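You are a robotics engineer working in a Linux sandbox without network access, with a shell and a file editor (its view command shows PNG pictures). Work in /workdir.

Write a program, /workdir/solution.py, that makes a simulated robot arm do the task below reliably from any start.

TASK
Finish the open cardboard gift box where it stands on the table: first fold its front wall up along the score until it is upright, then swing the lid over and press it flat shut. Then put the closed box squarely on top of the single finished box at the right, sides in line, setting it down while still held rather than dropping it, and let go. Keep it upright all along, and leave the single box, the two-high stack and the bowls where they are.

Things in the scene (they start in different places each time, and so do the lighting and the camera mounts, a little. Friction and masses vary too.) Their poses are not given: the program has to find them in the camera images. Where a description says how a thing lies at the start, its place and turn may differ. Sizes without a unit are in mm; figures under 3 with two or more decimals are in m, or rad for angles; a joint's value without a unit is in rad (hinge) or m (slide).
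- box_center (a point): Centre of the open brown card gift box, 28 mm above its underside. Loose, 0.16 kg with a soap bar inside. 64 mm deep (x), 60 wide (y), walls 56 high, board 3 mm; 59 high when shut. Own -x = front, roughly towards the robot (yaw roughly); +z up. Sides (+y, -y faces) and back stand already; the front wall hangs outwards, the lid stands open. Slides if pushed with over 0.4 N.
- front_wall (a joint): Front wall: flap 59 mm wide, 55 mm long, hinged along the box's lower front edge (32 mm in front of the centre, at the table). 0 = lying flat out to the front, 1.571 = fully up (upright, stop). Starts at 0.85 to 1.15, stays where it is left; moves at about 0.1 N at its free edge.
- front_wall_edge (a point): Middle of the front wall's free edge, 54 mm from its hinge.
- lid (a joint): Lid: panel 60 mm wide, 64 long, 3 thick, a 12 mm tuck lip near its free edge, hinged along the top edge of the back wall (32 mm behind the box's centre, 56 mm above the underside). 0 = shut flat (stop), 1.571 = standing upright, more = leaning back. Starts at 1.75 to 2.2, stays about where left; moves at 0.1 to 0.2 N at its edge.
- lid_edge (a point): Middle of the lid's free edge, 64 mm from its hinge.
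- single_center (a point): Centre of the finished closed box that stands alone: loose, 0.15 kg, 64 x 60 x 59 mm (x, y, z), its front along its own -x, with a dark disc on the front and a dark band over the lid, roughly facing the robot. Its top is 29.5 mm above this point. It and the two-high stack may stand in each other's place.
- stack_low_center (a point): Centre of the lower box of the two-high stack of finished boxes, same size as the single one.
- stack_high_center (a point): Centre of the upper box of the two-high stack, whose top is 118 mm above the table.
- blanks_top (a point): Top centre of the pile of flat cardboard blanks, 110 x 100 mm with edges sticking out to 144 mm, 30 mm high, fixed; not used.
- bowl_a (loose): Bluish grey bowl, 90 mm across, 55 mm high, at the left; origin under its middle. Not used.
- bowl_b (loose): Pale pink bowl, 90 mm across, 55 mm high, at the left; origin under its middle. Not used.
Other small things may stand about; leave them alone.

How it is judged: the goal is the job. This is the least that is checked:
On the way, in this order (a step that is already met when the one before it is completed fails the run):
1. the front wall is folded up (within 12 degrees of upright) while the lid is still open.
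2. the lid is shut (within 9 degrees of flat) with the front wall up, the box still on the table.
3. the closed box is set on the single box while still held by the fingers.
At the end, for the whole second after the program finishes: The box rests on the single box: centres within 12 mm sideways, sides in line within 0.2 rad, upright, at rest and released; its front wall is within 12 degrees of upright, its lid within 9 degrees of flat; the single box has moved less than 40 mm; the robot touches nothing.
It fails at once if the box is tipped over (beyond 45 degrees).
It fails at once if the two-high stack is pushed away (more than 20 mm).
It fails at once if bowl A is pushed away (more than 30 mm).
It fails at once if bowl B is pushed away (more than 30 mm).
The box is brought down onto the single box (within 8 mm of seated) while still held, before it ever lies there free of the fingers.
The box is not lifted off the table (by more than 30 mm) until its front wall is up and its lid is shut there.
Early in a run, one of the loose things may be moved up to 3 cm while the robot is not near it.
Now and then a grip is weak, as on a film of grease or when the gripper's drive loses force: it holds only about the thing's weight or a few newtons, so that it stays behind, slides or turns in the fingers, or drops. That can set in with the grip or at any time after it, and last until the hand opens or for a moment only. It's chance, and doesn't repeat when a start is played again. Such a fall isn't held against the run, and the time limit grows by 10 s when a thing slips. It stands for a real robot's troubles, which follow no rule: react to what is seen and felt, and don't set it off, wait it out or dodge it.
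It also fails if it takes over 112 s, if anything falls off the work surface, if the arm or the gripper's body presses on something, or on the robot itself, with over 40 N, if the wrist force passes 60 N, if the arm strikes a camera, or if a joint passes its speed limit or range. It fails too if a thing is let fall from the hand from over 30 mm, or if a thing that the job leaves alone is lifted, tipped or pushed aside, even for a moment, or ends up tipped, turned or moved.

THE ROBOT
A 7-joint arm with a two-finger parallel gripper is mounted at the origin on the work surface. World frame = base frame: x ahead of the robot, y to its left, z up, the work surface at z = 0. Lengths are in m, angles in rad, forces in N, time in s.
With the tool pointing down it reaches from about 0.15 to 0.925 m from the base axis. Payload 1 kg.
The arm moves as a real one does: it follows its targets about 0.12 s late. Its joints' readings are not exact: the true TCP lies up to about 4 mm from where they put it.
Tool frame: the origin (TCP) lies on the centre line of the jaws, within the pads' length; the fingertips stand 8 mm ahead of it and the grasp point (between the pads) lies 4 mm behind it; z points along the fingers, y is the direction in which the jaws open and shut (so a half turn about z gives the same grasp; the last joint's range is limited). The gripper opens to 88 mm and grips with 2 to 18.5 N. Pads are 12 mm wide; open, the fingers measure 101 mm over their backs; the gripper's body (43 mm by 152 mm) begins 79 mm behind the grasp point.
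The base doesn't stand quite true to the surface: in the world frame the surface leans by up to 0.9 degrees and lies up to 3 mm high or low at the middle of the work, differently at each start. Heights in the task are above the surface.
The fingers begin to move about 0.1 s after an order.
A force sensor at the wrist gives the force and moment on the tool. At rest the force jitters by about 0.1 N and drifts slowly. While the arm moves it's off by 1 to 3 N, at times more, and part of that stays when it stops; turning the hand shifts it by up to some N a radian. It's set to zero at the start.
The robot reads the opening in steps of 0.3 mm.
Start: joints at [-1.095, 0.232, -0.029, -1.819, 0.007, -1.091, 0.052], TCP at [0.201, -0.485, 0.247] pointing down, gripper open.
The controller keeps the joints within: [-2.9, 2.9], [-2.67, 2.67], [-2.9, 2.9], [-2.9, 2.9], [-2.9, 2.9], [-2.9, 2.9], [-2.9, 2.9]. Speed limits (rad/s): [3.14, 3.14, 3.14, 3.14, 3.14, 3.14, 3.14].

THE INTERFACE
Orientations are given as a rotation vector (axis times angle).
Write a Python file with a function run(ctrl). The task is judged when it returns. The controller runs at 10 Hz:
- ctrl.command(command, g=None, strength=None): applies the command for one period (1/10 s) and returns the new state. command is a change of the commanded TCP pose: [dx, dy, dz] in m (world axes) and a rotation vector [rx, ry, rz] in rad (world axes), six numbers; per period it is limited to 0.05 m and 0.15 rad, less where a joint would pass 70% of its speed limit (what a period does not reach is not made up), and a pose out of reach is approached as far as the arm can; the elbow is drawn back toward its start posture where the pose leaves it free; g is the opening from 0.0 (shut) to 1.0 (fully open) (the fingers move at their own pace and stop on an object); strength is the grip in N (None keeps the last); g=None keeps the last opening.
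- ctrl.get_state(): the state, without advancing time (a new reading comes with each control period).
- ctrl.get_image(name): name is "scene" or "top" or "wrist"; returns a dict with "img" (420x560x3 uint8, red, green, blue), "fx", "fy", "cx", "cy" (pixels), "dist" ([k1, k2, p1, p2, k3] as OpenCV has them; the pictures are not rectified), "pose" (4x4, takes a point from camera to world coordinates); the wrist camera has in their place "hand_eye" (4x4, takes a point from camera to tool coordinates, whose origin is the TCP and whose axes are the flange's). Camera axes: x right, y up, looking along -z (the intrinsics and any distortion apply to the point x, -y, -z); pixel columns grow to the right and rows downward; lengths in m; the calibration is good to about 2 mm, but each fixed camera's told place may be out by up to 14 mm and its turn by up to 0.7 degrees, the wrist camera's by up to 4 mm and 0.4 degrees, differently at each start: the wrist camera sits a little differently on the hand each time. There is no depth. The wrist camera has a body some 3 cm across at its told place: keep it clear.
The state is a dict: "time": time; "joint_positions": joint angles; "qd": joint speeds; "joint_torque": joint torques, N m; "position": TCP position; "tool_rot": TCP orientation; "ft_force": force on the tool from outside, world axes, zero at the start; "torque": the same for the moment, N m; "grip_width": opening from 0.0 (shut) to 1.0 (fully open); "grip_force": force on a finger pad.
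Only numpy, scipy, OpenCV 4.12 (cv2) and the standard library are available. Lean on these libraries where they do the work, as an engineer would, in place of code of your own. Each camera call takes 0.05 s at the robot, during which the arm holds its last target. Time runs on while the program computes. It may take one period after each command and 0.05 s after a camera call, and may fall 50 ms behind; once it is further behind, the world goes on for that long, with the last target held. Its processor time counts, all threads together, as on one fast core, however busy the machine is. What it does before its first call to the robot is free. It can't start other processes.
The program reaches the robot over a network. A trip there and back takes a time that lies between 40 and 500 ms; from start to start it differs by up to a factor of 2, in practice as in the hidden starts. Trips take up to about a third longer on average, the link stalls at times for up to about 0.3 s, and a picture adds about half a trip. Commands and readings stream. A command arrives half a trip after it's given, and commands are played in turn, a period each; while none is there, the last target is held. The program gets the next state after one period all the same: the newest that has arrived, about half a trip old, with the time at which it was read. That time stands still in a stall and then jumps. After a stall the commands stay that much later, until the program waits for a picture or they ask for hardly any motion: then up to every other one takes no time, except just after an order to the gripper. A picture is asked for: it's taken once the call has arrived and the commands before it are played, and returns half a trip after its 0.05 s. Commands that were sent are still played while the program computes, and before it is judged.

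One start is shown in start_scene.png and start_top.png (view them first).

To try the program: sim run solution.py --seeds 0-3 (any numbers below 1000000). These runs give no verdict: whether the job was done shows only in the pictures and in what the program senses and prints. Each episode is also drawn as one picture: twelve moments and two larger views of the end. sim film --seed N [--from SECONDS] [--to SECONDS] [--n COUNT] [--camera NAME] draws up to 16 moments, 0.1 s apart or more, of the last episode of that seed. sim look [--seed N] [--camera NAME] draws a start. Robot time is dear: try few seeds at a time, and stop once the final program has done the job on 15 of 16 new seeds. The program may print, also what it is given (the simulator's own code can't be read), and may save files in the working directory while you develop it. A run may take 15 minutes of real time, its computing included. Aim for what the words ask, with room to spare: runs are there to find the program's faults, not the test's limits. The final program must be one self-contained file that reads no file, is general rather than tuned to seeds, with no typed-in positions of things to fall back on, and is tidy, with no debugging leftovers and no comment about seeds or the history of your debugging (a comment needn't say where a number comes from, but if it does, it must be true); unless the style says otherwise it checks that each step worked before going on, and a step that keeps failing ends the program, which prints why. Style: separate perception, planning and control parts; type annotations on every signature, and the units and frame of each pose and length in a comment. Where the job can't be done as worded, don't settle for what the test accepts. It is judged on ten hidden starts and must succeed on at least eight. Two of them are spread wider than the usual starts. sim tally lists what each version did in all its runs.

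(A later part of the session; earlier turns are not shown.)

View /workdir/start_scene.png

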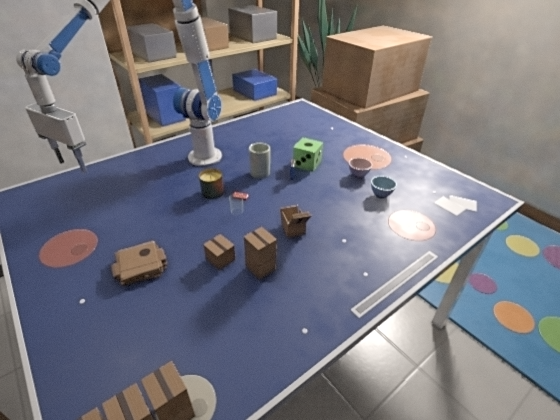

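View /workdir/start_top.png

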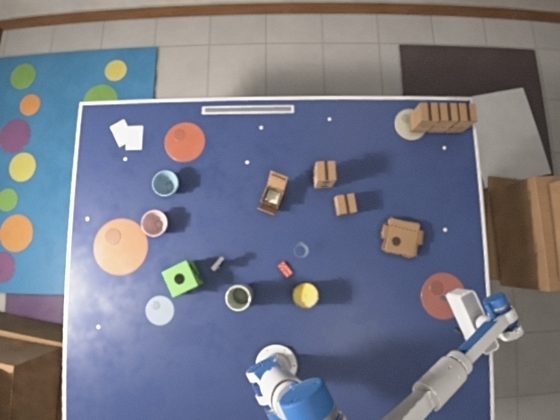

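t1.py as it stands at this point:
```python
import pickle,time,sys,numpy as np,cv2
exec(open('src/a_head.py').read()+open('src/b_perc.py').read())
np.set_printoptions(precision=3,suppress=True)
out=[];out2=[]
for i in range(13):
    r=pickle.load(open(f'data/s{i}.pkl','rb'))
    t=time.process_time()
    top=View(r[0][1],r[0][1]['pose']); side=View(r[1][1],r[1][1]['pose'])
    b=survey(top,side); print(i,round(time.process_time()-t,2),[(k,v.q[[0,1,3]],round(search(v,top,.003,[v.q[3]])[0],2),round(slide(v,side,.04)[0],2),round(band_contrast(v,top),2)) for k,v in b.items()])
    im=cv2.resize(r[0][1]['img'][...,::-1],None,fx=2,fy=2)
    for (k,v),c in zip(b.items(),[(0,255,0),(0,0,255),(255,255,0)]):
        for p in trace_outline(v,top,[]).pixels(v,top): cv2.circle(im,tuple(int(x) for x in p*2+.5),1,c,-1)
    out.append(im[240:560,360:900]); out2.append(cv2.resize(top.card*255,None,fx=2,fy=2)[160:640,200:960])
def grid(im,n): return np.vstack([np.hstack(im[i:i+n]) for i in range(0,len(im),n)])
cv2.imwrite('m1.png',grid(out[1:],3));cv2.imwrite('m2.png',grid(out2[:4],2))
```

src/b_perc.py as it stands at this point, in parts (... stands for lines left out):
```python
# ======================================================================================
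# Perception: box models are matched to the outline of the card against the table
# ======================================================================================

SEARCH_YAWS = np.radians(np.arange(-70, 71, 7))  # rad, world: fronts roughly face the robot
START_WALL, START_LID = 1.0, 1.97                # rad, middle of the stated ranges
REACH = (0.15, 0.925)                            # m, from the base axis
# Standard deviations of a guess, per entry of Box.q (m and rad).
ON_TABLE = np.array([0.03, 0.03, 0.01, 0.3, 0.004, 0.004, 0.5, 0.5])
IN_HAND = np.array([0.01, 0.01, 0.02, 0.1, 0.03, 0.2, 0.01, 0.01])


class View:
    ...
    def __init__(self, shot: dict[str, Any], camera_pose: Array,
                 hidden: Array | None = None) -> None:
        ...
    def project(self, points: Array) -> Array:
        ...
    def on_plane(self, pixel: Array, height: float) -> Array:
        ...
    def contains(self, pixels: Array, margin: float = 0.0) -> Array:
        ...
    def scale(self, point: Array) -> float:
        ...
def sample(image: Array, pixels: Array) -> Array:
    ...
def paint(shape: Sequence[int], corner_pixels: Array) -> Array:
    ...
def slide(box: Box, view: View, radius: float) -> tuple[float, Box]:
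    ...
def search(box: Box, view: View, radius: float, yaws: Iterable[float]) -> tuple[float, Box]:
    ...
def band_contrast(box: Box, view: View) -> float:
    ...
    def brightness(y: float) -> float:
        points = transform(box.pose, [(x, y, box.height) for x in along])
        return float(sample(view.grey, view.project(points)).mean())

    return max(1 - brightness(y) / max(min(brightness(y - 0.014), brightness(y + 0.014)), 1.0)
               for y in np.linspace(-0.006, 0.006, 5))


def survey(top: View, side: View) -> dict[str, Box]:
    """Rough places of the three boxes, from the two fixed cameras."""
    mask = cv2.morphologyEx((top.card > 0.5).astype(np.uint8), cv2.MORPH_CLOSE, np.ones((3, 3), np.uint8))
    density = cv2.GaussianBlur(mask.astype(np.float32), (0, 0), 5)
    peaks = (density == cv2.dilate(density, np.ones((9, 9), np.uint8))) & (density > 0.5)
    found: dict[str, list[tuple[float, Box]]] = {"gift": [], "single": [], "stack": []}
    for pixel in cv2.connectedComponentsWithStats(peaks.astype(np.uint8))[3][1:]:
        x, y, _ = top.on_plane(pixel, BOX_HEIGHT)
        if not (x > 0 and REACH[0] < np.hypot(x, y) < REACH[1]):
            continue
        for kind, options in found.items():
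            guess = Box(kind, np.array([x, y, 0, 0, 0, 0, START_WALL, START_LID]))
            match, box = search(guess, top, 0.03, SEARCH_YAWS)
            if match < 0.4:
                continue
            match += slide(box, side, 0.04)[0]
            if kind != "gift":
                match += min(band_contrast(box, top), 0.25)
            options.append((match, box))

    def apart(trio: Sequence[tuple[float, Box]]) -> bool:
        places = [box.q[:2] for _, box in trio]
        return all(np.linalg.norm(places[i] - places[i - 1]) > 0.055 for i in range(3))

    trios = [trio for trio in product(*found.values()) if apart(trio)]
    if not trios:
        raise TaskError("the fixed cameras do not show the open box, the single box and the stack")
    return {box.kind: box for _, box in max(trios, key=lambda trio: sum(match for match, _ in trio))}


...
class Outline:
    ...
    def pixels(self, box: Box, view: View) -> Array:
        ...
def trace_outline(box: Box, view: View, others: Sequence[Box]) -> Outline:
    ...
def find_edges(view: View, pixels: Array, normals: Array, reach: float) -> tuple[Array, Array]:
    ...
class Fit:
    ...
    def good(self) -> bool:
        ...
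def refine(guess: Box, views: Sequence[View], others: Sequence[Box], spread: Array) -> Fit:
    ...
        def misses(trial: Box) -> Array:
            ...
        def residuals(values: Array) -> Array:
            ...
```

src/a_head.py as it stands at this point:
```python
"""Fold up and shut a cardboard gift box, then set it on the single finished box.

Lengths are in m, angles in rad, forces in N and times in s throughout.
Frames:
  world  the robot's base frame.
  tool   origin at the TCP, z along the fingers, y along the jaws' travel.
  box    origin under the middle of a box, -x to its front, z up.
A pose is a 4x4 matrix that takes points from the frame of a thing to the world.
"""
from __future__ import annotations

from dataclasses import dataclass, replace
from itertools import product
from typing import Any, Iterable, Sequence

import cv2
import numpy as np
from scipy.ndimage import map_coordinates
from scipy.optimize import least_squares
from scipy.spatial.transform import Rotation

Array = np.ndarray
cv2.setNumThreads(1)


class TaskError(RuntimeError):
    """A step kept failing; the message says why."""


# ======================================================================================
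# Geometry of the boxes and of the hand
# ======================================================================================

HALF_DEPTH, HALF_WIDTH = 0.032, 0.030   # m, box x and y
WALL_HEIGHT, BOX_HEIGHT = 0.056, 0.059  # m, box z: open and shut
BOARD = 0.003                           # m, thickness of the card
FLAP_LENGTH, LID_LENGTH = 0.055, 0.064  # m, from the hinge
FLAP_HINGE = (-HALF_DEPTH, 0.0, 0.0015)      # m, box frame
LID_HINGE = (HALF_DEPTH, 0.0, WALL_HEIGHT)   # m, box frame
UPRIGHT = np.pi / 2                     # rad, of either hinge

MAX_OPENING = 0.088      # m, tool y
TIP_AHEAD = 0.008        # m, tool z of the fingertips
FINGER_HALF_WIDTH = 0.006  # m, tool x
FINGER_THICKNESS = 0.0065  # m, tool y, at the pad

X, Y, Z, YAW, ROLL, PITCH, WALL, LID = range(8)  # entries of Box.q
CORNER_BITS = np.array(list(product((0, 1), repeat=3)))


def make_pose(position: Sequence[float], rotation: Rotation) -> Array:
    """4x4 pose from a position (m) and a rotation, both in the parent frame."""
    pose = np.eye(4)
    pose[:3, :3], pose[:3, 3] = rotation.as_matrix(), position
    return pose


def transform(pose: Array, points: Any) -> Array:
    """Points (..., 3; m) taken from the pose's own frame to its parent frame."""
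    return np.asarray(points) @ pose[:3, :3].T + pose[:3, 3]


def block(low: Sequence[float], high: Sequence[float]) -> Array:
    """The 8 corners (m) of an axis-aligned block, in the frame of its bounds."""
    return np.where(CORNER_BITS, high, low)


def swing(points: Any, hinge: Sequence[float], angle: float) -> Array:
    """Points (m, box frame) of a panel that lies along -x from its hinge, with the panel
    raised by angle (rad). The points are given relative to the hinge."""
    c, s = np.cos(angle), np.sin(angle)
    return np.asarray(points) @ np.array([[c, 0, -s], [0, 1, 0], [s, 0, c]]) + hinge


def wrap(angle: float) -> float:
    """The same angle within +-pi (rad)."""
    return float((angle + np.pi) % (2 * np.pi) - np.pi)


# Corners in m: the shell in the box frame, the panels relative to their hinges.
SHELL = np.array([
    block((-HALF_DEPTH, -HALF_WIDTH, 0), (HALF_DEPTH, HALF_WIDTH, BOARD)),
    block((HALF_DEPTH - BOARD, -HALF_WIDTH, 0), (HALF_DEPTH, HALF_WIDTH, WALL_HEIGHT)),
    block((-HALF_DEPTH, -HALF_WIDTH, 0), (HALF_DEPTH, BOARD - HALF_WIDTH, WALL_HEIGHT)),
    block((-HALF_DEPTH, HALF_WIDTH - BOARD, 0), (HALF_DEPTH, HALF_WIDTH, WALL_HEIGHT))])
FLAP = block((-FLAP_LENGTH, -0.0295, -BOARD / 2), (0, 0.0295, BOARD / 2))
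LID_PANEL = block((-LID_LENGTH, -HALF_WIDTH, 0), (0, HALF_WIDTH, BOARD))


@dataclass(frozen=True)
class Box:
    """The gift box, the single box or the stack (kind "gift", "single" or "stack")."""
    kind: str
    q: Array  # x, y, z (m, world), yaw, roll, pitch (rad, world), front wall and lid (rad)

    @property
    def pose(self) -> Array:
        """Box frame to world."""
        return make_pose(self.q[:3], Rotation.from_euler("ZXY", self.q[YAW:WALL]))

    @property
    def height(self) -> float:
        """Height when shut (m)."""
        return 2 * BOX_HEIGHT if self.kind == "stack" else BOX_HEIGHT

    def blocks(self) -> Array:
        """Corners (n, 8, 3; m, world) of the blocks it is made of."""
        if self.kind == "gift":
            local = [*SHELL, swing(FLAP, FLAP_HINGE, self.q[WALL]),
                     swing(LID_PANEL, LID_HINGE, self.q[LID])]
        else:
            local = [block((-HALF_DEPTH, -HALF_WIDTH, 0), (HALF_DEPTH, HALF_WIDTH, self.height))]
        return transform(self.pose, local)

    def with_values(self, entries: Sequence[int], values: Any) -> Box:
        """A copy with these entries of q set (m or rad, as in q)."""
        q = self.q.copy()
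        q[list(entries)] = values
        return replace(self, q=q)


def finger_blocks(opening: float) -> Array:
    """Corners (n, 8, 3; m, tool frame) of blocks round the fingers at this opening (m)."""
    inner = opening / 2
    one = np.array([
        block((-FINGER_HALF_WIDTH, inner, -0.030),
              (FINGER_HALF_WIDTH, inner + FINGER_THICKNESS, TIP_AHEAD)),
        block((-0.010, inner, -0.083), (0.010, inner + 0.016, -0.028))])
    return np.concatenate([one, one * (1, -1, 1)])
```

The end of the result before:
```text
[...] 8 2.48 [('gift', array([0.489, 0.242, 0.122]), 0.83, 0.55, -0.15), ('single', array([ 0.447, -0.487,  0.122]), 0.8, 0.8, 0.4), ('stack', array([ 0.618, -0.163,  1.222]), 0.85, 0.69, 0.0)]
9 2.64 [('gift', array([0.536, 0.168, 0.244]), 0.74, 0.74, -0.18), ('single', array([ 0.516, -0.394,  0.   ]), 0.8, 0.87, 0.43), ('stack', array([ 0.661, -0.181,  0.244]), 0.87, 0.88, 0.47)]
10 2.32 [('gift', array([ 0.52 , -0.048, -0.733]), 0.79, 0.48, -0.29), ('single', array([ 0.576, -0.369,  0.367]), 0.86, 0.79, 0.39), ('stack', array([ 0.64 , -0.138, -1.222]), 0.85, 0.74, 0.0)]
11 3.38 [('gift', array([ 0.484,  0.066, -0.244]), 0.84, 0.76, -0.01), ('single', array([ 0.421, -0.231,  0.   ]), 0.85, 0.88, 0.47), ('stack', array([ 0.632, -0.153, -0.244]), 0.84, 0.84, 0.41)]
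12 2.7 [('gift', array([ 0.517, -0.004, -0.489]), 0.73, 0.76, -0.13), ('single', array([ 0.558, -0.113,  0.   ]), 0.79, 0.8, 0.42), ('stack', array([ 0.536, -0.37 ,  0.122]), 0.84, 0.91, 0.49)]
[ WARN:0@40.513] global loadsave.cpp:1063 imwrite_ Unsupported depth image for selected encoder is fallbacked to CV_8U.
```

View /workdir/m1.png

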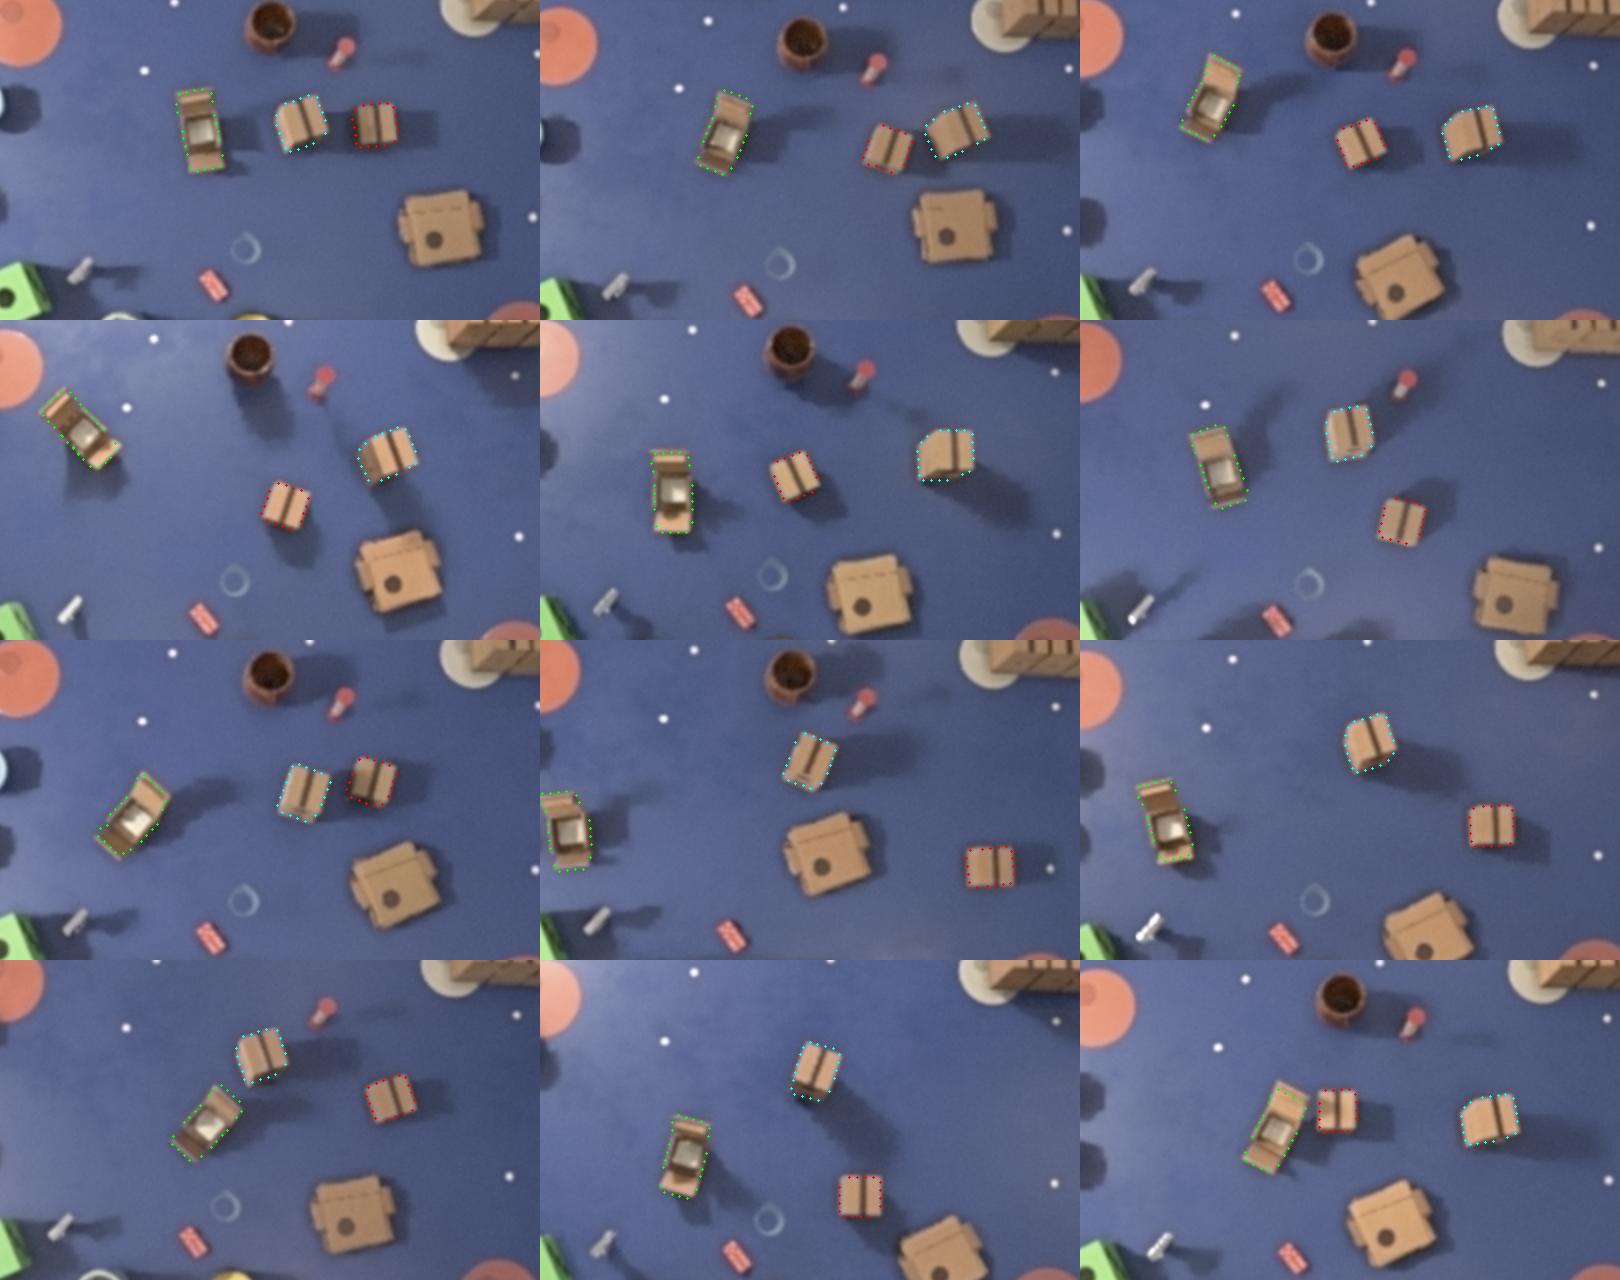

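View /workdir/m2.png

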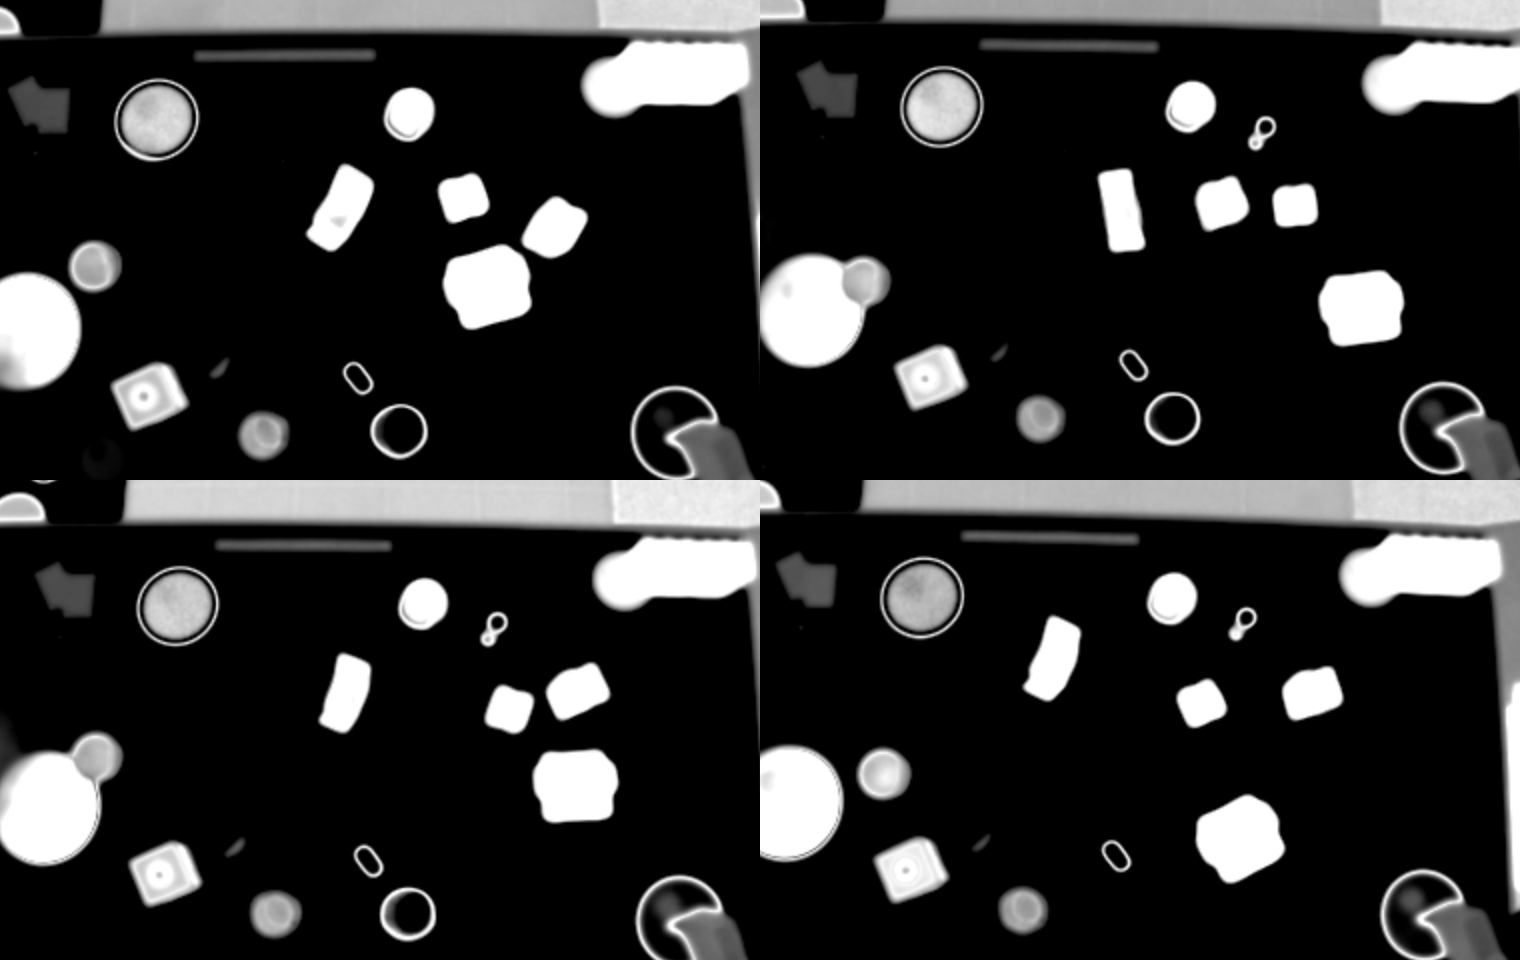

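```bash
cd /workdir; python3 - <<'E'
s=open('src/b_perc.py').read()
s=s.replace('''SEARCH_YAWS = np.radians(np.arange(-70, 71, 7))  # rad, world: fronts roughly face the robot
''','''OPEN_YAWS = np.radians(np.arange(-80, 81, 10))   # rad, world: the front roughly faces the robot
SHUT_YAWS = np.radians(np.arange(-40, 41, 10))   # rad, world: the outline repeats every quarter turn
''')
a=s.index('def survey'); b=s.index('@dataclass(frozen=True)\nclass Outline')
s=s[:a]+'''def align_with_band(box: Box, view: View) -> Box:
    """The shut box, turned a quarter if that puts its x axis along the dark band."""
    turned = box.with_values([YAW], box.q[YAW] - np.copysign(np.pi / 2, box.q[YAW]))
    return max((box, turned), key=lambda option: band_contrast(option, view))


def survey(top: View, side: View) -> list[dict[str, Box]]:
    """Rough places of the three boxes from the two fixed cameras: layouts, likeliest first."""
    density = cv2.GaussianBlur(top.card, (0, 0), 5)
    peaks = (density == cv2.dilate(density, np.ones((9, 9), np.uint8))) & (density > 0.6)
    found: dict[str, list[tuple[float, Box]]] = {"gift": [], "single": [], "stack": []}
    for pixel in cv2.connectedComponentsWithStats(peaks.astype(np.uint8))[3][1:]:
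        x, y, _ = top.on_plane(pixel, BOX_HEIGHT)
        if not (x > 0 and REACH[0] < np.hypot(x, y) < REACH[1]):
            continue
        for kind, options in found.items():
            guess = Box(kind, np.array([x, y, 0, 0, 0, 0, START_WALL, START_LID]))
            if slide(guess, top, 0.03)[0] < 0.25:
                continue
            match, box = search(guess, top, 0.03, OPEN_YAWS if kind == "gift" else SHUT_YAWS)
            match += slide(box, side, 0.04)[0]
            if kind != "gift":
                box = align_with_band(box, top)
                match += min(band_contrast(box, top), 0.3)
            options.append((match, box))

    def apart(trio: Sequence[tuple[float, Box]]) -> bool:
        places = [box.q[:2] for _, box in trio]
        return all(np.linalg.norm(places[i] - places[i - 1]) > 2 * HALF_WIDTH for i in range(3))

    trios = sorted(filter(apart, product(*found.values())), key=lambda trio: -sum(m for m, _ in trio))
    return [{box.kind: box for _, box in trio} for trio in trios]


'''+s[b:]
open('src/b_perc.py','w').write(s)
s=open('t1.py').read()
s=s.replace("b=survey(top,side);","L=survey(top,side);b=L[0];")
s=s.replace("    im=cv2.resize(r","""    def sc(l): return sum(search(v,top,.003,[v.q[3]])[0]+slide(v,side,.04)[0]+(k!='gift')*min(.3,band_contrast(v,top)) for k,v in l.items())
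    for l in L[1:]:
        d=[k for k in l if np.linalg.norm(l[k].q[:2]-b[k].q[:2])>.04]
        if d: print('   margin',round(sc(b)-sc(l),2),[(k,l[k].q[:2]) for k in d]); break
    im=cv2.resize(r""")
open('t1.py','w').write(s)
E
python3 t1.py
cat > t2.py <<'E'
import pickle,time,sys,numpy as np,cv2
exec(open('src/a_head.py').read()+open('src/b_perc.py').read())
np.set_printoptions(precision=4,suppress=True)
r=pickle.load(open('data/probe.pkl','rb'))
b=survey(View(r[0][1],r[0][1]['pose']),View(r[1][1],r[1][1]['pose']))[0]
vs=[]
for n,im,st in r[3:6]:
    T=make_pose(st['position'],Rotation.from_rotvec(st['tool_rot']))
    vs.append(View(im,T@im['hand_eye'],transform(T,finger_blocks(.088))))
g=b['gift'];t=time.process_time()
m,g=search(g,vs[1],.05,g.q[3]+np.arange(-.3,.31,.1)); print(m,g.q,time.process_time()-t)
f=refine(g,vs,[],ON_TABLE); print(f,time.process_time()-t)
out=[]
for v,x in zip(vs,r[3:6]):
    im=cv2.resize(x[1]['img'][...,::-1],None,fx=2,fy=2,interpolation=cv2.INTER_CUBIC)
    for p in trace_outline(f.box,v,[]).pixels(f.box,v): cv2.circle(im,tuple(int(round(x)) for x in p*2+.5),1,(0,255,0),-1)
    for c in v.project(v.hidden): cv2.polylines(im,[cv2.convexHull((c*2).astype(np.int32))],True,(0,255,255))
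    out.append(im)
cv2.imwrite('m1.png',np.hstack(out[1:]))
E
python3 t2.py
```

View /workdir/m1.png

```text
0 1.84 [('gift', array([ 0.607, -0.001, -0.524]), 0.72, 0.71, -0.31), ('single', array([ 0.632, -0.214,  0.349]), 0.79, 0.85, 0.42), ('stack', array([ 0.572, -0.36 , -0.524]), 0.81, 0.66, 0.49)]
   margin 0.27 [('stack', array([ 0.77 , -0.123]))]
1 1.41 [('gift', array([ 0.579, -0.014,  0.175]), 0.83, 0.75, -0.09), ('single', array([ 0.604, -0.319,  0.175]), 0.86, 0.82, 0.33), ('stack', array([ 0.597, -0.185,  0.349]), 0.86, 0.84, 0.42)]
   margin 0.38 [('gift', array([ 0.781, -0.135]))]
2 1.97 [('gift', array([ 0.593,  0.013, -0.349]), 0.84, 0.6, -0.11), ('single', array([ 0.574, -0.269, -0.349]), 0.82, 0.84, 0.42), ('stack', array([ 0.599, -0.383,  0.349]), 0.86, 0.67, 0.37)]
   margin 0.31 [('gift', array([ 0.768, -0.128]))]
3 1.6 [('gift', array([ 0.665,  0.089, -0.524]), 0.81, 0.8, -0.22), ('single', array([ 0.599, -0.175,  0.524]), 0.83, 0.83, 0.43), ('stack', array([ 0.612, -0.363,  0.175]), 0.86, 0.88, 0.45)]
   margin 0.59 [('gift', array([ 0.388, -0.221]))]
4 2.4 [('gift', array([0.631, 0.188, 0.698]), 0.8, 0.8, -0.11), ('single', array([ 0.5  , -0.157, -0.349]), 0.82, 0.91, 0.45), ('stack', array([ 0.578, -0.33 ,  0.349]), 0.87, 0.78, 0.5)]
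   margin 0.45 [('stack', array([ 0.752, -0.104]))]
5 2.79 [('gift', array([0.518, 0.079, 0.   ]), 0.8, 0.77, -0.19), ('single', array([ 0.548, -0.129,  0.349]), 0.84, 0.88, 0.47), ('stack', array([ 0.574, -0.381,  0.   ]), 0.85, 0.91, 0.42)]
   margin 0.51 [('gift', array([ 0.344, -0.214]))]
6 1.43 [('gift', array([0.572, 0.061, 0.349]), 0.81, 0.5, -0.14), ('single', array([ 0.489, -0.25 , -0.175]), 0.84, 0.81, 0.38), ('stack', array([ 0.634, -0.155,  0.175]), 0.83, 0.78, 0.4)]
   margin 0.17 [('gift', array([ 0.371, -0.411]))]
7 1.97 [('gift', array([ 0.517,  0.096, -0.698]), 0.74, 0.57, -0.5), ('single', array([ 0.594, -0.304, -0.175]), 0.85, 0.8, 0.39), ('stack', array([ 0.562, -0.186, -0.175]), 0.81, 0.8, 0.44)]
   margin 0.2 [('gift', array([ 0.783, -0.126]))]
8 2.18 [('gift', array([0.492, 0.242, 0.175]), 0.84, 0.53, -0.13), ('single', array([ 0.451, -0.484,  0.   ]), 0.81, 0.83, 0.42), ('stack', array([ 0.618, -0.163, -0.349]), 0.82, 0.71, 0.45)]
   margin 0.37 [('gift', array([ 0.451, -0.167]))]
9 1.77 [('gift', array([0.529, 0.168, 0.175]), 0.71, 0.77, -0.22), ('single', array([ 0.516, -0.394,  0.   ]), 0.8, 0.87, 0.43), ('stack', array([ 0.661, -0.181,  0.349]), 0.86, 0.88, 0.47)]
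   margin 0.47 [('gift', array([ 0.355, -0.25 ]))]
10 1.39 [('gift', array([ 0.52 , -0.048, -0.698]), 0.8, 0.49, -0.28), ('single', array([ 0.576, -0.369,  0.349]), 0.87, 0.8, 0.4), ('stack', array([ 0.64 , -0.138,  0.349]), 0.82, 0.74, 0.35)]
   margin 0.22 [('gift', array([ 0.401, -0.29 ]))]
11 1.63 [('gift', array([ 0.484,  0.066, -0.175]), 0.82, 0.73, -0.04), ('single', array([ 0.421, -0.231,  0.   ]), 0.85, 0.88, 0.47), ('stack', array([ 0.628, -0.153, -0.175]), 0.82, 0.82, 0.36)]
   margin 0.53 [('gift', array([ 0.338, -0.346]))]
12 1.58 [('gift', array([ 0.517, -0.004, -0.524]), 0.7, 0.75, -0.13), ('single', array([ 0.558, -0.113,  0.   ]), 0.79, 0.8, 0.42), ('stack', array([ 0.536, -0.37 ,  0.175]), 0.82, 0.9, 0.49)]
   margin 0.4 [('gift', array([ 0.761, -0.124]))]
0.7615824937820435 [ 0.598  -0.0173  0.     -0.6236  0.      0.      1.      1.97  ] 0.05267411899999974
Fit(box=Box(kind='gift', q=array([ 0.5984, -0.015 ,  0.0077, -0.5857,  0.0062, -0.001 ,  1.0774,
        2.1277])), support=0.948948948948949, points=333) 0.3072662669999997
[ WARN:0@26.614] global loadsave.cpp:1063 imwrite_ Unsupported depth image for selected encoder is fallbacked to CV_8U.
```

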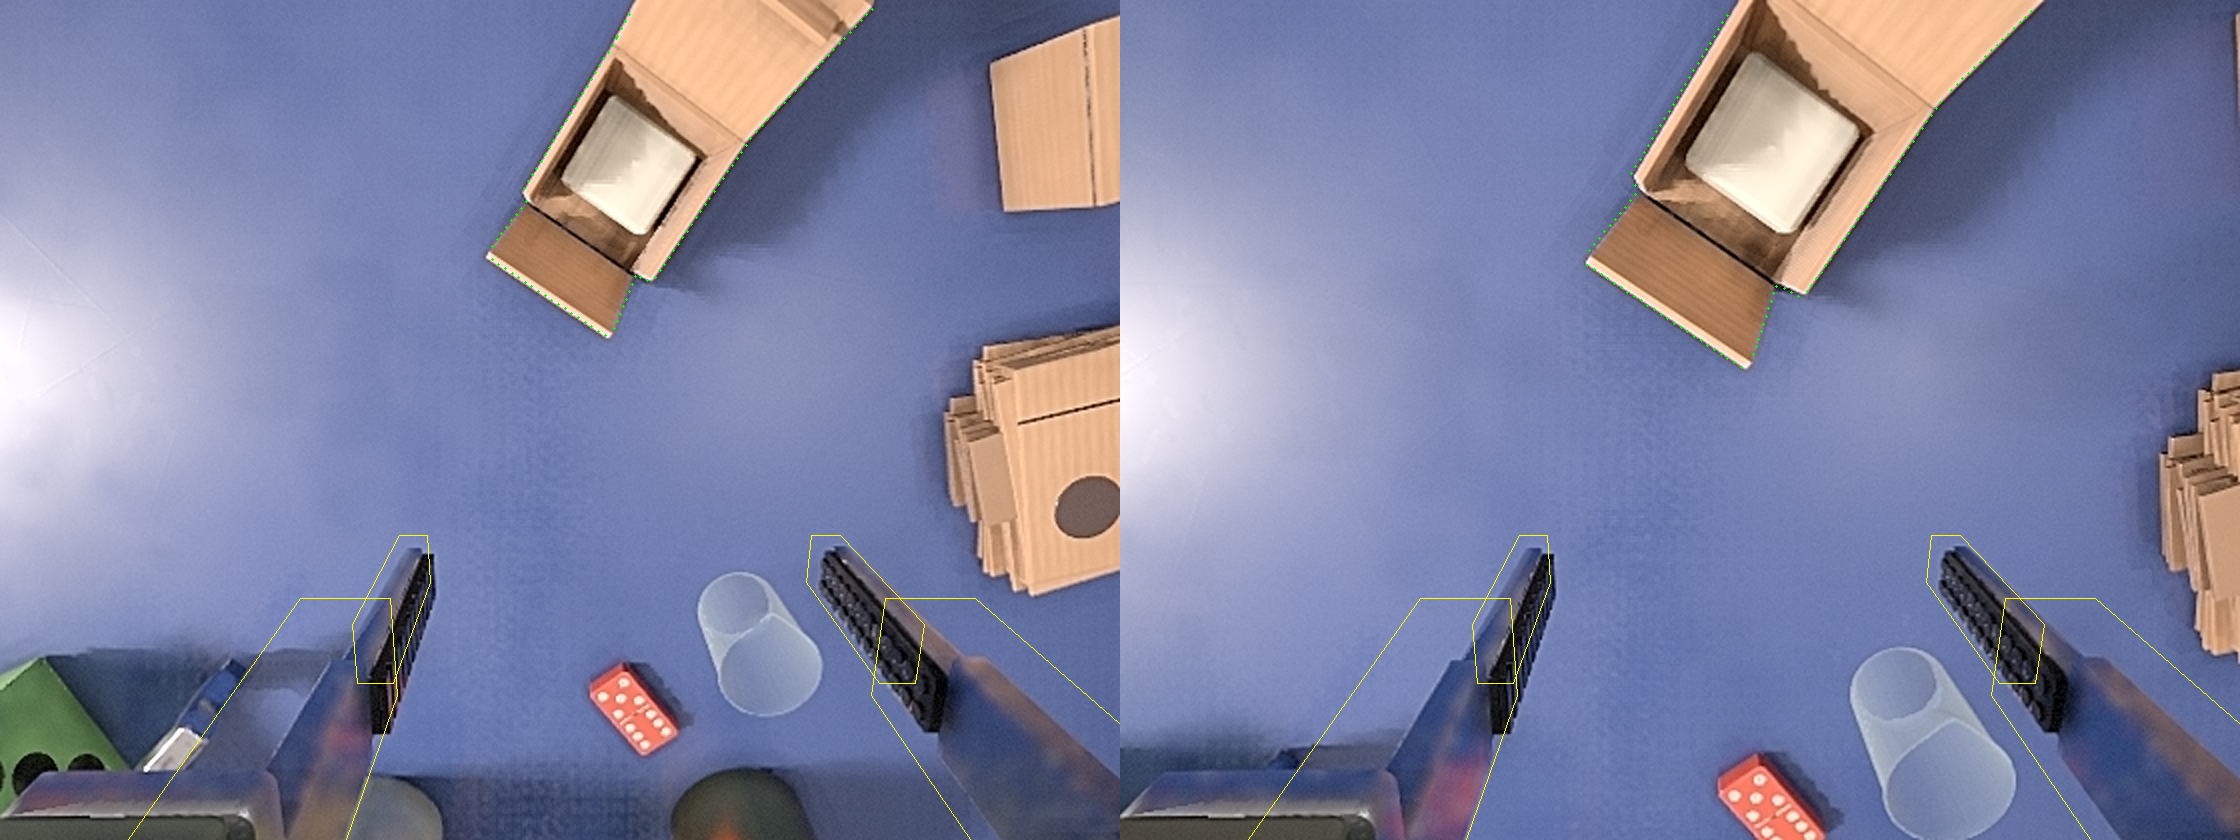

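```bash
cd /workdir; python3 - <<'E'
s=open('src/a_head.py').read()
a=s.index('def finger_blocks')
s=s[:a]+'''def hand_blocks(opening: float) -> Array:
    """Corners (n, 8, 3; m, tool frame) of blocks round the fingers, at this opening (m), and
    round the gripper's body with the finger slides."""
    inner = opening / 2
    finger = np.array([
        block((-FINGER_HALF_WIDTH, inner, -0.038),
              (FINGER_HALF_WIDTH, inner + FINGER_THICKNESS, TIP_AHEAD)),
        block((-0.009, inner, -0.072), (0.009, inner + 0.014, -0.036))])
    slides = block((-0.013, -0.078, -0.083), (0.013, 0.078, -0.072))
    body = block((-0.0215, -0.076, -0.095), (0.0215, 0.076, -0.083))
    return np.array([*finger, *(finger * (1, -1, 1)), slides, body])


def hand_down(position: Sequence[float], yaw: float) -> Array:
    """Tool pose (world) at a TCP position (m), pointing down, tool x along yaw (rad)."""
    return make_pose(position, Rotation.from_euler("ZX", [yaw, np.pi]))


def shifted(pose: Array, offset: Sequence[float]) -> Array:
    """The pose moved by an offset (m, world)."""
    moved = pose.copy()
    moved[:3, 3] += offset
    return moved


'''
open('src/a_head.py','w').write(s)
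s=open('src/b_perc.py').read()
s+='''def locate(guesses: Sequence[Box], views: Sequence[View], others: Sequence[Box],
           radius: float) -> Fit:
    """Find a box within radius (m) of one of the guesses, which are tried in turn."""
    fits = []
    for guess in guesses:
        box = search(guess, views[0], radius, guess.q[YAW] + np.linspace(-0.3, 0.3, 7))[1]
        box = slide(box, views[0], 0.015)[1]
        fits.append(refine(box, views, others, ON_TABLE))
        if fits[-1].good and fits[-1].support > 0.85:
            break
    return max(fits, key=lambda fit: (fit.good, fit.support))


'''
open('src/b_perc.py','w').write(s)
E
cat > src/c_plan.py <<'E'
# ======================================================================================
# Planning: tool poses (world) for looking, pushing, gripping and carrying
# ======================================================================================

TRAVEL_HEIGHT = 0.165   # m, world z of the TCP: clears the stack and the open lid
PUSH_OPENING = 0.003    # m, the fingers together make one pusher
OVERLAP = 0.011         # m, how far the fingertips reach past a panel's free edge
STAND_OFF = 0.009       # m, between pusher and panel before a push
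JAW_ROOM = 0.009        # m, between each pad and the box before a grip
CARRY_GAP = 0.018       # m, under the carried box
AMPLE_ROOM = 0.012      # m, clearance at which a plan is taken without looking further
PUSHER_TURNS = (0.0, np.pi / 4, -np.pi / 4, np.pi / 2, -np.pi / 2)  # rad, about the box's z
LATTICE = np.array([[np.prod(np.where(bits, point, 1 - point)) for bits in CORNER_BITS]
                    for point in np.array(list(product((0, 0.5, 1), np.linspace(0, 1, 9), (0, 0.5, 1))))])


@dataclass(frozen=True)
class Grip:
    """A way to hold the shut box."""
    turn: float   # rad, of the hand about the box's z; 0 grips the sides
    depth: float  # m, of the fingertips below the box's top

    @property
    def width(self) -> float:
        """Size of the box between the pads (m)."""
        return 2 * (HALF_DEPTH if self.turn else HALF_WIDTH)

    @property
    def opening(self) -> float:
        """Opening for getting on and off the box (m)."""
        return self.width + 2 * JAW_ROOM

    def pose(self, box: Box) -> Array:
        """Tool pose (world) for this grip on the box."""
        return tip_pose(box, (0, 0, BOX_HEIGHT - self.depth), self.turn)


def tip_pose(box: Box, tip: Sequence[float], turn: float) -> Array:
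    """Tool pose (world) with the fingertips at tip (m, box frame), turned by turn (rad)."""
    return hand_down(transform(box.pose, tip) + (0, 0, TIP_AHEAD), box.q[YAW] + turn)


def view_poses(box: Box, sideways: Sequence[float]) -> list[Array]:
    """Tool poses (world) that show the box above the fingers, from these offsets (m, box y)."""
    level = box.with_values((ROLL, PITCH), 0)
    height = max(TRAVEL_HEIGHT, box.q[Z] + box.height + 0.085)
    return [hand_down([*transform(level.pose, (-0.025, y, 0))[:2], height], box.q[YAW]) for y in sideways]


def distance_to(points: Array, box: Box) -> float:
    """Least signed distance (m) from points (m, world) to a shut box."""
    local = transform(np.linalg.inv(box.pose), points) - (0, 0, box.height / 2)
    excess = np.abs(local) - (HALF_DEPTH, HALF_WIDTH, box.height / 2)
    return float(np.min(np.linalg.norm(np.maximum(excess, 0), axis=-1) + np.minimum(excess.max(axis=-1), 0)))


def clearance(poses: Sequence[Array], opening: float, obstacles: Sequence[Box]) -> float:
    """Room (m, at most AMPLE_ROOM) round the hand at these tool poses (world) and opening (m)."""
    hand = LATTICE @ hand_blocks(opening)
    points = np.array([transform(pose, hand) for pose in poses])
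    return min(AMPLE_ROOM, *(distance_to(points, box) for box in obstacles))


def roomiest_push(box: Box, contacts: Sequence[Array], direction: float,
                  obstacles: Sequence[Box]) -> list[Array]:
    """Tool poses (world) that lead the pusher's leading lower edge through contacts (m, box
    frame), pushing along direction (+-1, box x), placed and turned to keep clear of obstacles."""
    paths = []
    for side, turn in product((0.0, 0.014, -0.014), PUSHER_TURNS):
        lead = (FINGER_HALF_WIDTH * abs(np.cos(turn))
                + (FINGER_THICKNESS + PUSH_OPENING / 2) * abs(np.sin(turn)))
        path = [tip_pose(box, point + (-direction * lead, side, 0), turn) for point in contacts]
        paths.append((clearance(path[::2], PUSH_OPENING, obstacles), path))
        if paths[-1][0] >= AMPLE_ROOM:
            break
    return max(paths, key=lambda option: option[0])[1]


def plan_fold(box: Box, obstacles: Sequence[Box]) -> list[Array]:
    """Tool poses (world) that ride the front wall's free edge up to its stop and back off."""
    edge = (-FLAP_LENGTH, 0, -BOARD / 2)
    arc = [swing(edge, FLAP_HINGE, angle) - (0, 0, OVERLAP)
           for angle in np.linspace(box.q[WALL], UPRIGHT, 8)]
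    contacts = [arc[0] - (STAND_OFF, 0, 0), *arc, arc[-1] + (0.002, 0, 0), arc[-1] - (STAND_OFF, 0, 0)]
    return roomiest_push(box, contacts, 1.0, obstacles)


def plan_swing(box: Box, obstacles: Sequence[Box]) -> list[Array]:
    """Tool poses (world) that swing the lid over until it is almost shut. While the lid leans
    back the side of the pusher drives its edge; after that the tip rides on its outer face."""
    def contact(angle: float) -> Array:
        if angle > UPRIGHT:
            return swing((-LID_LENGTH, 0, BOARD), LID_HINGE, angle) - (0, 0, OVERLAP)
        return swing((OVERLAP - LID_LENGTH, 0, BOARD), LID_HINGE, angle)

    start = box.q[LID] if box.q[LID] > UPRIGHT else min(box.q[LID] + 0.25, UPRIGHT)
    arc = [contact(angle) for angle in np.linspace(start, 0.13, 17)]
    stand_off = STAND_OFF if start >= UPRIGHT else 0.0
    return roomiest_push(box, [arc[0] + (stand_off, 0, 0), *arc], -1.0, obstacles)


def seat_on(single: Box, gift: Box) -> Box:
    """The gift box as it should stand on the single box."""
    return gift.with_values(range(WALL), [*transform(single.pose, (0, 0, BOX_HEIGHT)), single.q[YAW], 0, 0])


def plan_grip(gift: Box, single: Box, stack: Box) -> Grip:
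    """The deepest grip that leaves the hand room both where the box is and where it goes."""
    beside = [stack] if gift.q[Z] > single.q[Z] + BOX_HEIGHT / 2 else [stack, single]
    grips = [Grip(turn, depth) for depth in (0.036, 0.026, 0.018) for turn in (0.0, np.pi / 2, -np.pi / 2)]

    def room(grip: Grip) -> float:
        return min(clearance([grip.pose(gift)], grip.opening, beside),
                   clearance([grip.pose(seat_on(single, gift))], grip.opening, [stack]))

    return max(grips, key=room)


def carry_height(gift: Box, single: Box, stack: Box) -> float:
    """Lowest height (m, world z) for the box's underside on the straight way to the single box."""
    seat = seat_on(single, gift)
    low = max(seat.q[Z], gift.q[Z]) + CARRY_GAP
    outline = LATTICE @ block((-HALF_DEPTH, -HALF_WIDTH, 0), (HALF_DEPTH, HALF_WIDTH, BOX_HEIGHT))
    way = [gift.with_values(range(WALL), values).with_values([Z], low)
           for values in np.linspace(gift.q[:WALL], seat.q[:WALL], 25)]
    room = distance_to(np.array([transform(box.pose, outline) for box in way]), stack)
    return low if room > 0.025 else max(low, stack.q[Z] + stack.height + CARRY_GAP)


E
cat > src/d_ctrl.py <<'E'
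# ======================================================================================
# Control: smooth and guarded moves over a link with delay
# ======================================================================================

PERIOD = 0.1             # s
FAST, NEAR, PUSH = 0.30, 0.10, 0.04  # m/s, mean speeds: in free space, near things, pushing
TURN_RATE = 0.8          # rad/s, mean
BUMP_FORCE = 12.0        # N, change of wrist force that stops a move
TOUCH_FORCE = 3.5        # N, upward, that counts as resting on something
TOUCH_LEAD = 0.003       # m, how far a guarded move's target may run ahead of the readings
GRIP_FORCE = 18.0        # N


class Arm:
    """Keeps the commanded tool pose (world) and turns moves into increments."""

    def __init__(self, ctrl: Any) -> None:
        self.ctrl = ctrl
        self.state = ctrl.get_state()
        self.target = self.pose

    @property
    def pose(self) -> Array:
        """Measured tool pose (world)."""
        return make_pose(self.state["position"], Rotation.from_rotvec(self.state["tool_rot"]))

    @property
    def force(self) -> Array:
        """Force on the tool (N, world)."""
        return np.asarray(self.state["ft_force"], float)

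    @property
    def opening(self) -> float:
        """Measured opening (m)."""
        return float(self.state["grip_width"]) * MAX_OPENING

    def error(self, pose: Array) -> Array:
        """Increment from the commanded pose to a tool pose: m and rad, world axes."""
        turn = Rotation.from_matrix(pose[:3, :3] @ self.target[:3, :3].T)
        return np.concatenate([pose[:3, 3] - self.target[:3, 3], turn.as_rotvec()])

    def step(self, increment: Array) -> None:
        """Command one period's increment (m and rad, world axes)."""
        self.state = self.ctrl.command(increment)
        self.target = make_pose(self.target[:3, 3] + increment[:3],
                                Rotation.from_rotvec(increment[3:]) * Rotation.from_matrix(self.target[:3, :3]))

    def hold(self, periods: int = 1) -> None:
        """Keep the target for some periods."""
        for _ in range(periods):
            self.step(np.zeros(6))

    def settle(self) -> None:
        """Wait until the readings show the arm at rest at its target."""
        for _ in range(20):
            if np.linalg.norm(self.error(self.pose)[:3]) < 0.002 and np.abs(self.state["qd"]).max() < 0.02:
                return
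            self.hold()

    def follow(self, poses: Sequence[Array], speed: float) -> bool:
        """Go through tool poses (world) at a mean speed (m/s), easing in and out. If the hand
        bumps into something it goes back to where that was felt and False is returned."""
        knots = np.array([self.error(pose) for pose in (self.target, *poses)])
        legs = np.diff(knots, axis=0)
        times = np.cumsum([0, *np.maximum(np.linalg.norm(legs[:, :3], axis=1) / speed,
                                          np.linalg.norm(legs[:, 3:], axis=1) / TURN_RATE) + 1e-6])
        count = max(3, int(np.ceil(times[-1] / PERIOD)) + 1)
        phase = np.linspace(0, 1, count + 1)
        eased = times[-1] * phase ** 2 * (3 - 2 * phase)
        track = np.column_stack([np.interp(eased, times, column) for column in knots.T])
        unloaded = self.force
        for increment in np.diff(track, axis=0):
            self.step(increment)
            if np.linalg.norm(self.force) > np.linalg.norm(unloaded) + BUMP_FORCE:
                felt = self.pose
                while np.linalg.norm(back := self.error(felt)) > 1e-6:
                    self.step(back * min(1.0, 0.03 / np.linalg.norm(back)))
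                return False
        return True

    def rise(self, height: float = TRAVEL_HEIGHT) -> None:
        """Go straight up to at least this TCP height (m, world z)."""
        if height > self.target[2, 3] + 0.001:
            self.follow([shifted(self.target, (0, 0, height - self.target[2, 3]))], 2 * NEAR)

    def travel(self, pose: Array) -> None:
        """Go to a tool pose (world) at or above the travel height."""
        self.rise()
        if not self.follow([pose], FAST):
            raise TaskError("the hand ran into something at travel height")

    def descend_to(self, pose: Array) -> bool:
        """Come down on a tool pose (world) from straight above; False after a bump."""
        self.travel(shifted(pose, (0, 0, max(0.0, TRAVEL_HEIGHT - pose[2, 3]))))
        return self.follow([pose], NEAR)

    def touch_down(self, depth: float) -> bool:
        """Creep down by at most depth (m) until something pushes back; True if it did."""
        self.settle()
        baseline = []
        for _ in range(3):
            self.hold()
            baseline.append(self.force[2])
        floor = self.target[2, 3] - depth
        sag = self.pose[2, 3] - self.target[2, 3]
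        for _ in range(80):
            if self.force[2] - np.mean(baseline) > TOUCH_FORCE:
                self.step(np.array([0, 0, max(0.0, self.pose[2, 3] - sag - self.target[2, 3]), 0, 0, 0]) / 2)
                return True
            reached = self.pose[2, 3] - sag
            if reached < floor + 0.0005:
                break
            goal = max(floor, reached - TOUCH_LEAD, self.target[2, 3] - 0.001)
            self.step(np.array([0, 0, min(0.0, goal - self.target[2, 3]), 0, 0, 0]))
        return False

    def order_jaws(self, opening: float) -> None:
        """Start the fingers toward an opening (m)."""
        self.state = self.ctrl.command(np.zeros(6), g=opening / MAX_OPENING, strength=GRIP_FORCE)

    def wait_for_jaws(self, opening: float) -> bool:
        """Wait until the fingers stand at an opening (m); False if they never do."""
        for _ in range(30):
            if abs(self.opening - opening) < 0.003:
                return True
            self.hold()
        return False

    def holds(self, width: float) -> bool:
        """Whether the fingers press firmly on something of this width (m)."""
        return abs(self.opening - width) < 0.005 and self.state["grip_force"] > GRIP_FORCE / 2

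    def grip(self, width: float) -> bool:
        """Shut the fingers on something of this width (m); False if no firm grip comes of it."""
        self.order_jaws(0.0)
        for _ in range(20):
            self.hold()
            if self.holds(width):
                self.hold(2)
                return True
        return False

    def fixed_view(self, name: str) -> View:
        """A picture from a fixed camera."""
        shot = self.ctrl.get_image(name)
        return View(shot, np.asarray(shot["pose"]))

    def wrist_view(self) -> View:
        """A picture from the wrist camera, taken once the arm has come to rest."""
        self.hold(3)
        shot = self.ctrl.get_image("wrist")
        self.state = self.ctrl.get_state()
        self.settle()
        return View(shot, self.pose @ shot["hand_eye"], transform(self.pose, hand_blocks(self.opening)))


E
cat > src/e_task.py <<'E'
def run(ctrl):
    arm=Arm(ctrl)
    boxes=survey(arm.fixed_view('top'),arm.fixed_view('scene'))[0]
    def look(kind,side,guesses=None):
        vs=[]
        for p in view_poses(boxes[kind],side):
            arm.travel(p); vs.append(arm.wrist_view())
        f=locate(guesses or [boxes[kind]],vs,[b for k,b in boxes.items() if k!=kind],.06)
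        boxes[kind]=f.box
    look('stack',[0]); look('single',[0]); look('gift',[-.07,.07])
    obs=[boxes['single'],boxes['stack']]
    p=plan_fold(boxes['gift'],obs)
    arm.order_jaws(PUSH_OPENING); print(arm.descend_to(p[0]),arm.follow(p[1:],PUSH)); arm.order_jaws(MAX_OPENING) if 0 else None
    arm.rise(); arm.order_jaws(MAX_OPENING)
    boxes['gift']=boxes['gift'].with_values([WALL],1.5); look('gift',[-.07,.07])
    p=plan_swing(boxes['gift'],obs)
    arm.order_jaws(PUSH_OPENING); print(arm.descend_to(p[0]),arm.follow(p[1:],PUSH), arm.touch_down(.016), arm.state['time'],arm.pose[:3,3])
    arm.rise(); arm.order_jaws(MAX_OPENING)
    look('single',[.07,-.07])
    boxes['gift']=boxes['gift'].with_values([WALL,LID],[1.5,.05]); look('gift',[-.07,.07])
    g,s,k=boxes['gift'],boxes['single'],boxes['stack']
    grip=plan_grip(g,s,k); h=carry_height(g,s,k); print(grip,h)
    arm.order_jaws(grip.opening); arm.descend_to(grip.pose(g)); print(arm.grip(grip.width),arm.state['time'])
    arm.follow([shifted(arm.target,(0,0,.02))],NEAR); arm.wrist_view()
    arm.follow([shifted(grip.pose(g),(0,0,h-g.q[Z]))],NEAR)
    seat=seat_on(s,g)
    arm.follow([shifted(grip.pose(seat),(0,0,h-seat.q[Z]))],.2); arm.wrist_view()
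    arm.follow([shifted(grip.pose(seat),(0,0,.007))],NEAR)
    print(arm.touch_down(.014),arm.state['time'],arm.pose[:3,3],grip.pose(seat)[:3,3])
    arm.order_jaws(grip.opening); arm.wait_for_jaws(grip.opening)
    boxes['gift']=seat; look('gift',[-.07,.07])
E
cat > src/z_dbg.py <<'E'

import pickle as _pk, time as _tm, os as _os
np.set_printoptions(precision=4,suppress=True,linewidth=200)
_REC={'fits':[],'states':[],'shots':[]}
_refine=refine; _run=run; _vinit=View.__init__
def _vi(self,shot,camera_pose,hidden=None):
    _vinit(self,shot,camera_pose,hidden); self.idx=len(_REC['shots']); _REC['shots'].append((shot,camera_pose,hidden))
View.__init__=_vi
def refine(guess,views,others,spread,*a,**k):
    t=_tm.process_time(); f=_refine(guess,views,others,spread,*a,**k)
    now=_REC['states'][-1][0]['time'] if _REC['states'] else 0
    print('  %.1f fit'%now,f.box.kind,f.box.q,'sup %.2f n %d cpu %.2f'%(f.support,f.points,_tm.process_time()-t))
    _REC['fits'].append((now,f.box.kind,guess.q,f.box.q,[v.idx for v in views],[(o.kind,o.q) for o in others],spread,f.support))
    return f
class _C:
    def __init__(s,c): s.c=c
    def command(s,cmd,g=None,strength=None):
        st=s.c.command(cmd,g=g,strength=strength); _REC['states'].append((st,np.array(cmd),g)); return st
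    def get_state(s): return s.c.get_state()
    def get_image(s,n): return s.c.get_image(n)
def run(ctrl):
    try: _run(_C(ctrl))
    finally:
        name='data/r_%08d.pkl'%(int(_REC['shots'][0][0]['img'].sum())%10**8); print(name)
        _pk.dump(_REC,open(name,'wb'))
E
cat > build.sh <<'E'
cat src/[a-e]_*.py > solution.py; cat solution.py src/z_dbg.py > dbg.py
E
cat > show.py <<'E'
import pickle,sys
exec(open('solution.py').read())
R=pickle.load(open(sys.argv[1],'rb'))
done={}
for now,kind,g,q,vi,oth,spread,sup in R['fits']:
    for i in vi: done.setdefault(i,[]).append((kind,q,oth))
out=[]
sel=[int(x) for x in sys.argv[2:]] or range(2,len(R['shots']))
z=2 if len(sel)<=4 else 1
for i in sel:
    v=View(*R['shots'][i]); im=cv2.resize(R['shots'][i][0]['img'][...,::-1],None,fx=z,fy=z,interpolation=cv2.INTER_CUBIC)
    for kind,q,oth in done.get(i,[]):
        b=Box(kind,q)
        for p in trace_outline(b,v,[Box(*o) for o in oth]).pixels(b,v): cv2.circle(im,tuple(int(round(x)) for x in (p+.5)*z-.5),z-1,(0,255,0),-1)
    cv2.putText(im,str(i),(5,20),0,.7,(0,255,255),2); out.append(im)
n=2 if z==2 else 4
while len(out)%n: out.append(out[0]*0)
cv2.imwrite('m1.png',np.vstack([np.hstack(out[i:i+n]) for i in range(0,len(out),n)]))
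E
sh build.sh; sim run dbg.py --seeds 0
```

```text
seed 0: ran (45.99 s, 1.57 s of it while the program computed)
  peaks (forces smoothed over 0.04 s; joint_speed as a share of its limit): {'wrist_N': 11.64, 'joint_speed': 0.44}
  printed:
      3.2 fit stack [ 0.5675 -0.3584  0.0019 -0.5603 -0.0003 -0.0031  1.      1.97  ] sup 0.97 n 91 cpu 0.06
      5.2 fit single [ 0.6253 -0.2145  0.0024  0.271   0.0005 -0.      1.      1.97  ] sup 1.00 n 83 cpu 0.06
      8.6 fit gift [ 0.5949 -0.0109  0.004  -0.5864  0.012   0.002   1.148   2.169 ] sup 0.86 n 334 cpu 0.22
    True True
      15.1 fit gift [ 0.5952 -0.0102  0.003  -0.5866  0.0149  0.0045  1.5222  2.1669] sup 0.88 n 307 cpu 0.36
    True True True 22.6333 [ 0.5834 -0.0038  0.0697]
      26.2 fit single [ 0.6243 -0.2136  0.0019  0.2661  0.0063  0.0006  1.      1.97  ] sup 1.00 n 176 cpu 0.10
      29.6 fit gift [ 0.5955 -0.0098  0.0027 -0.59    0.0148  0.0033  1.5165  0.0256] sup 0.99 n 259 cpu 0.22
    Grip(turn=0.0, depth=0.036) 0.07889797253917431
    True 32.925
    True 40.95 [ 0.6248 -0.2144  0.0919] [ 0.6245 -0.2139  0.0919]
      43.9 fit gift [ 0.6245 -0.2153  0.0611  0.2613  0.0009 -0.0004  1.5346  0.0067] sup 1.00 n 127 cpu 0.15
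    data/r_92737125.pkl
seed 0 drawn, picture: /workdir/pics/film_14_0.png
1 run
```

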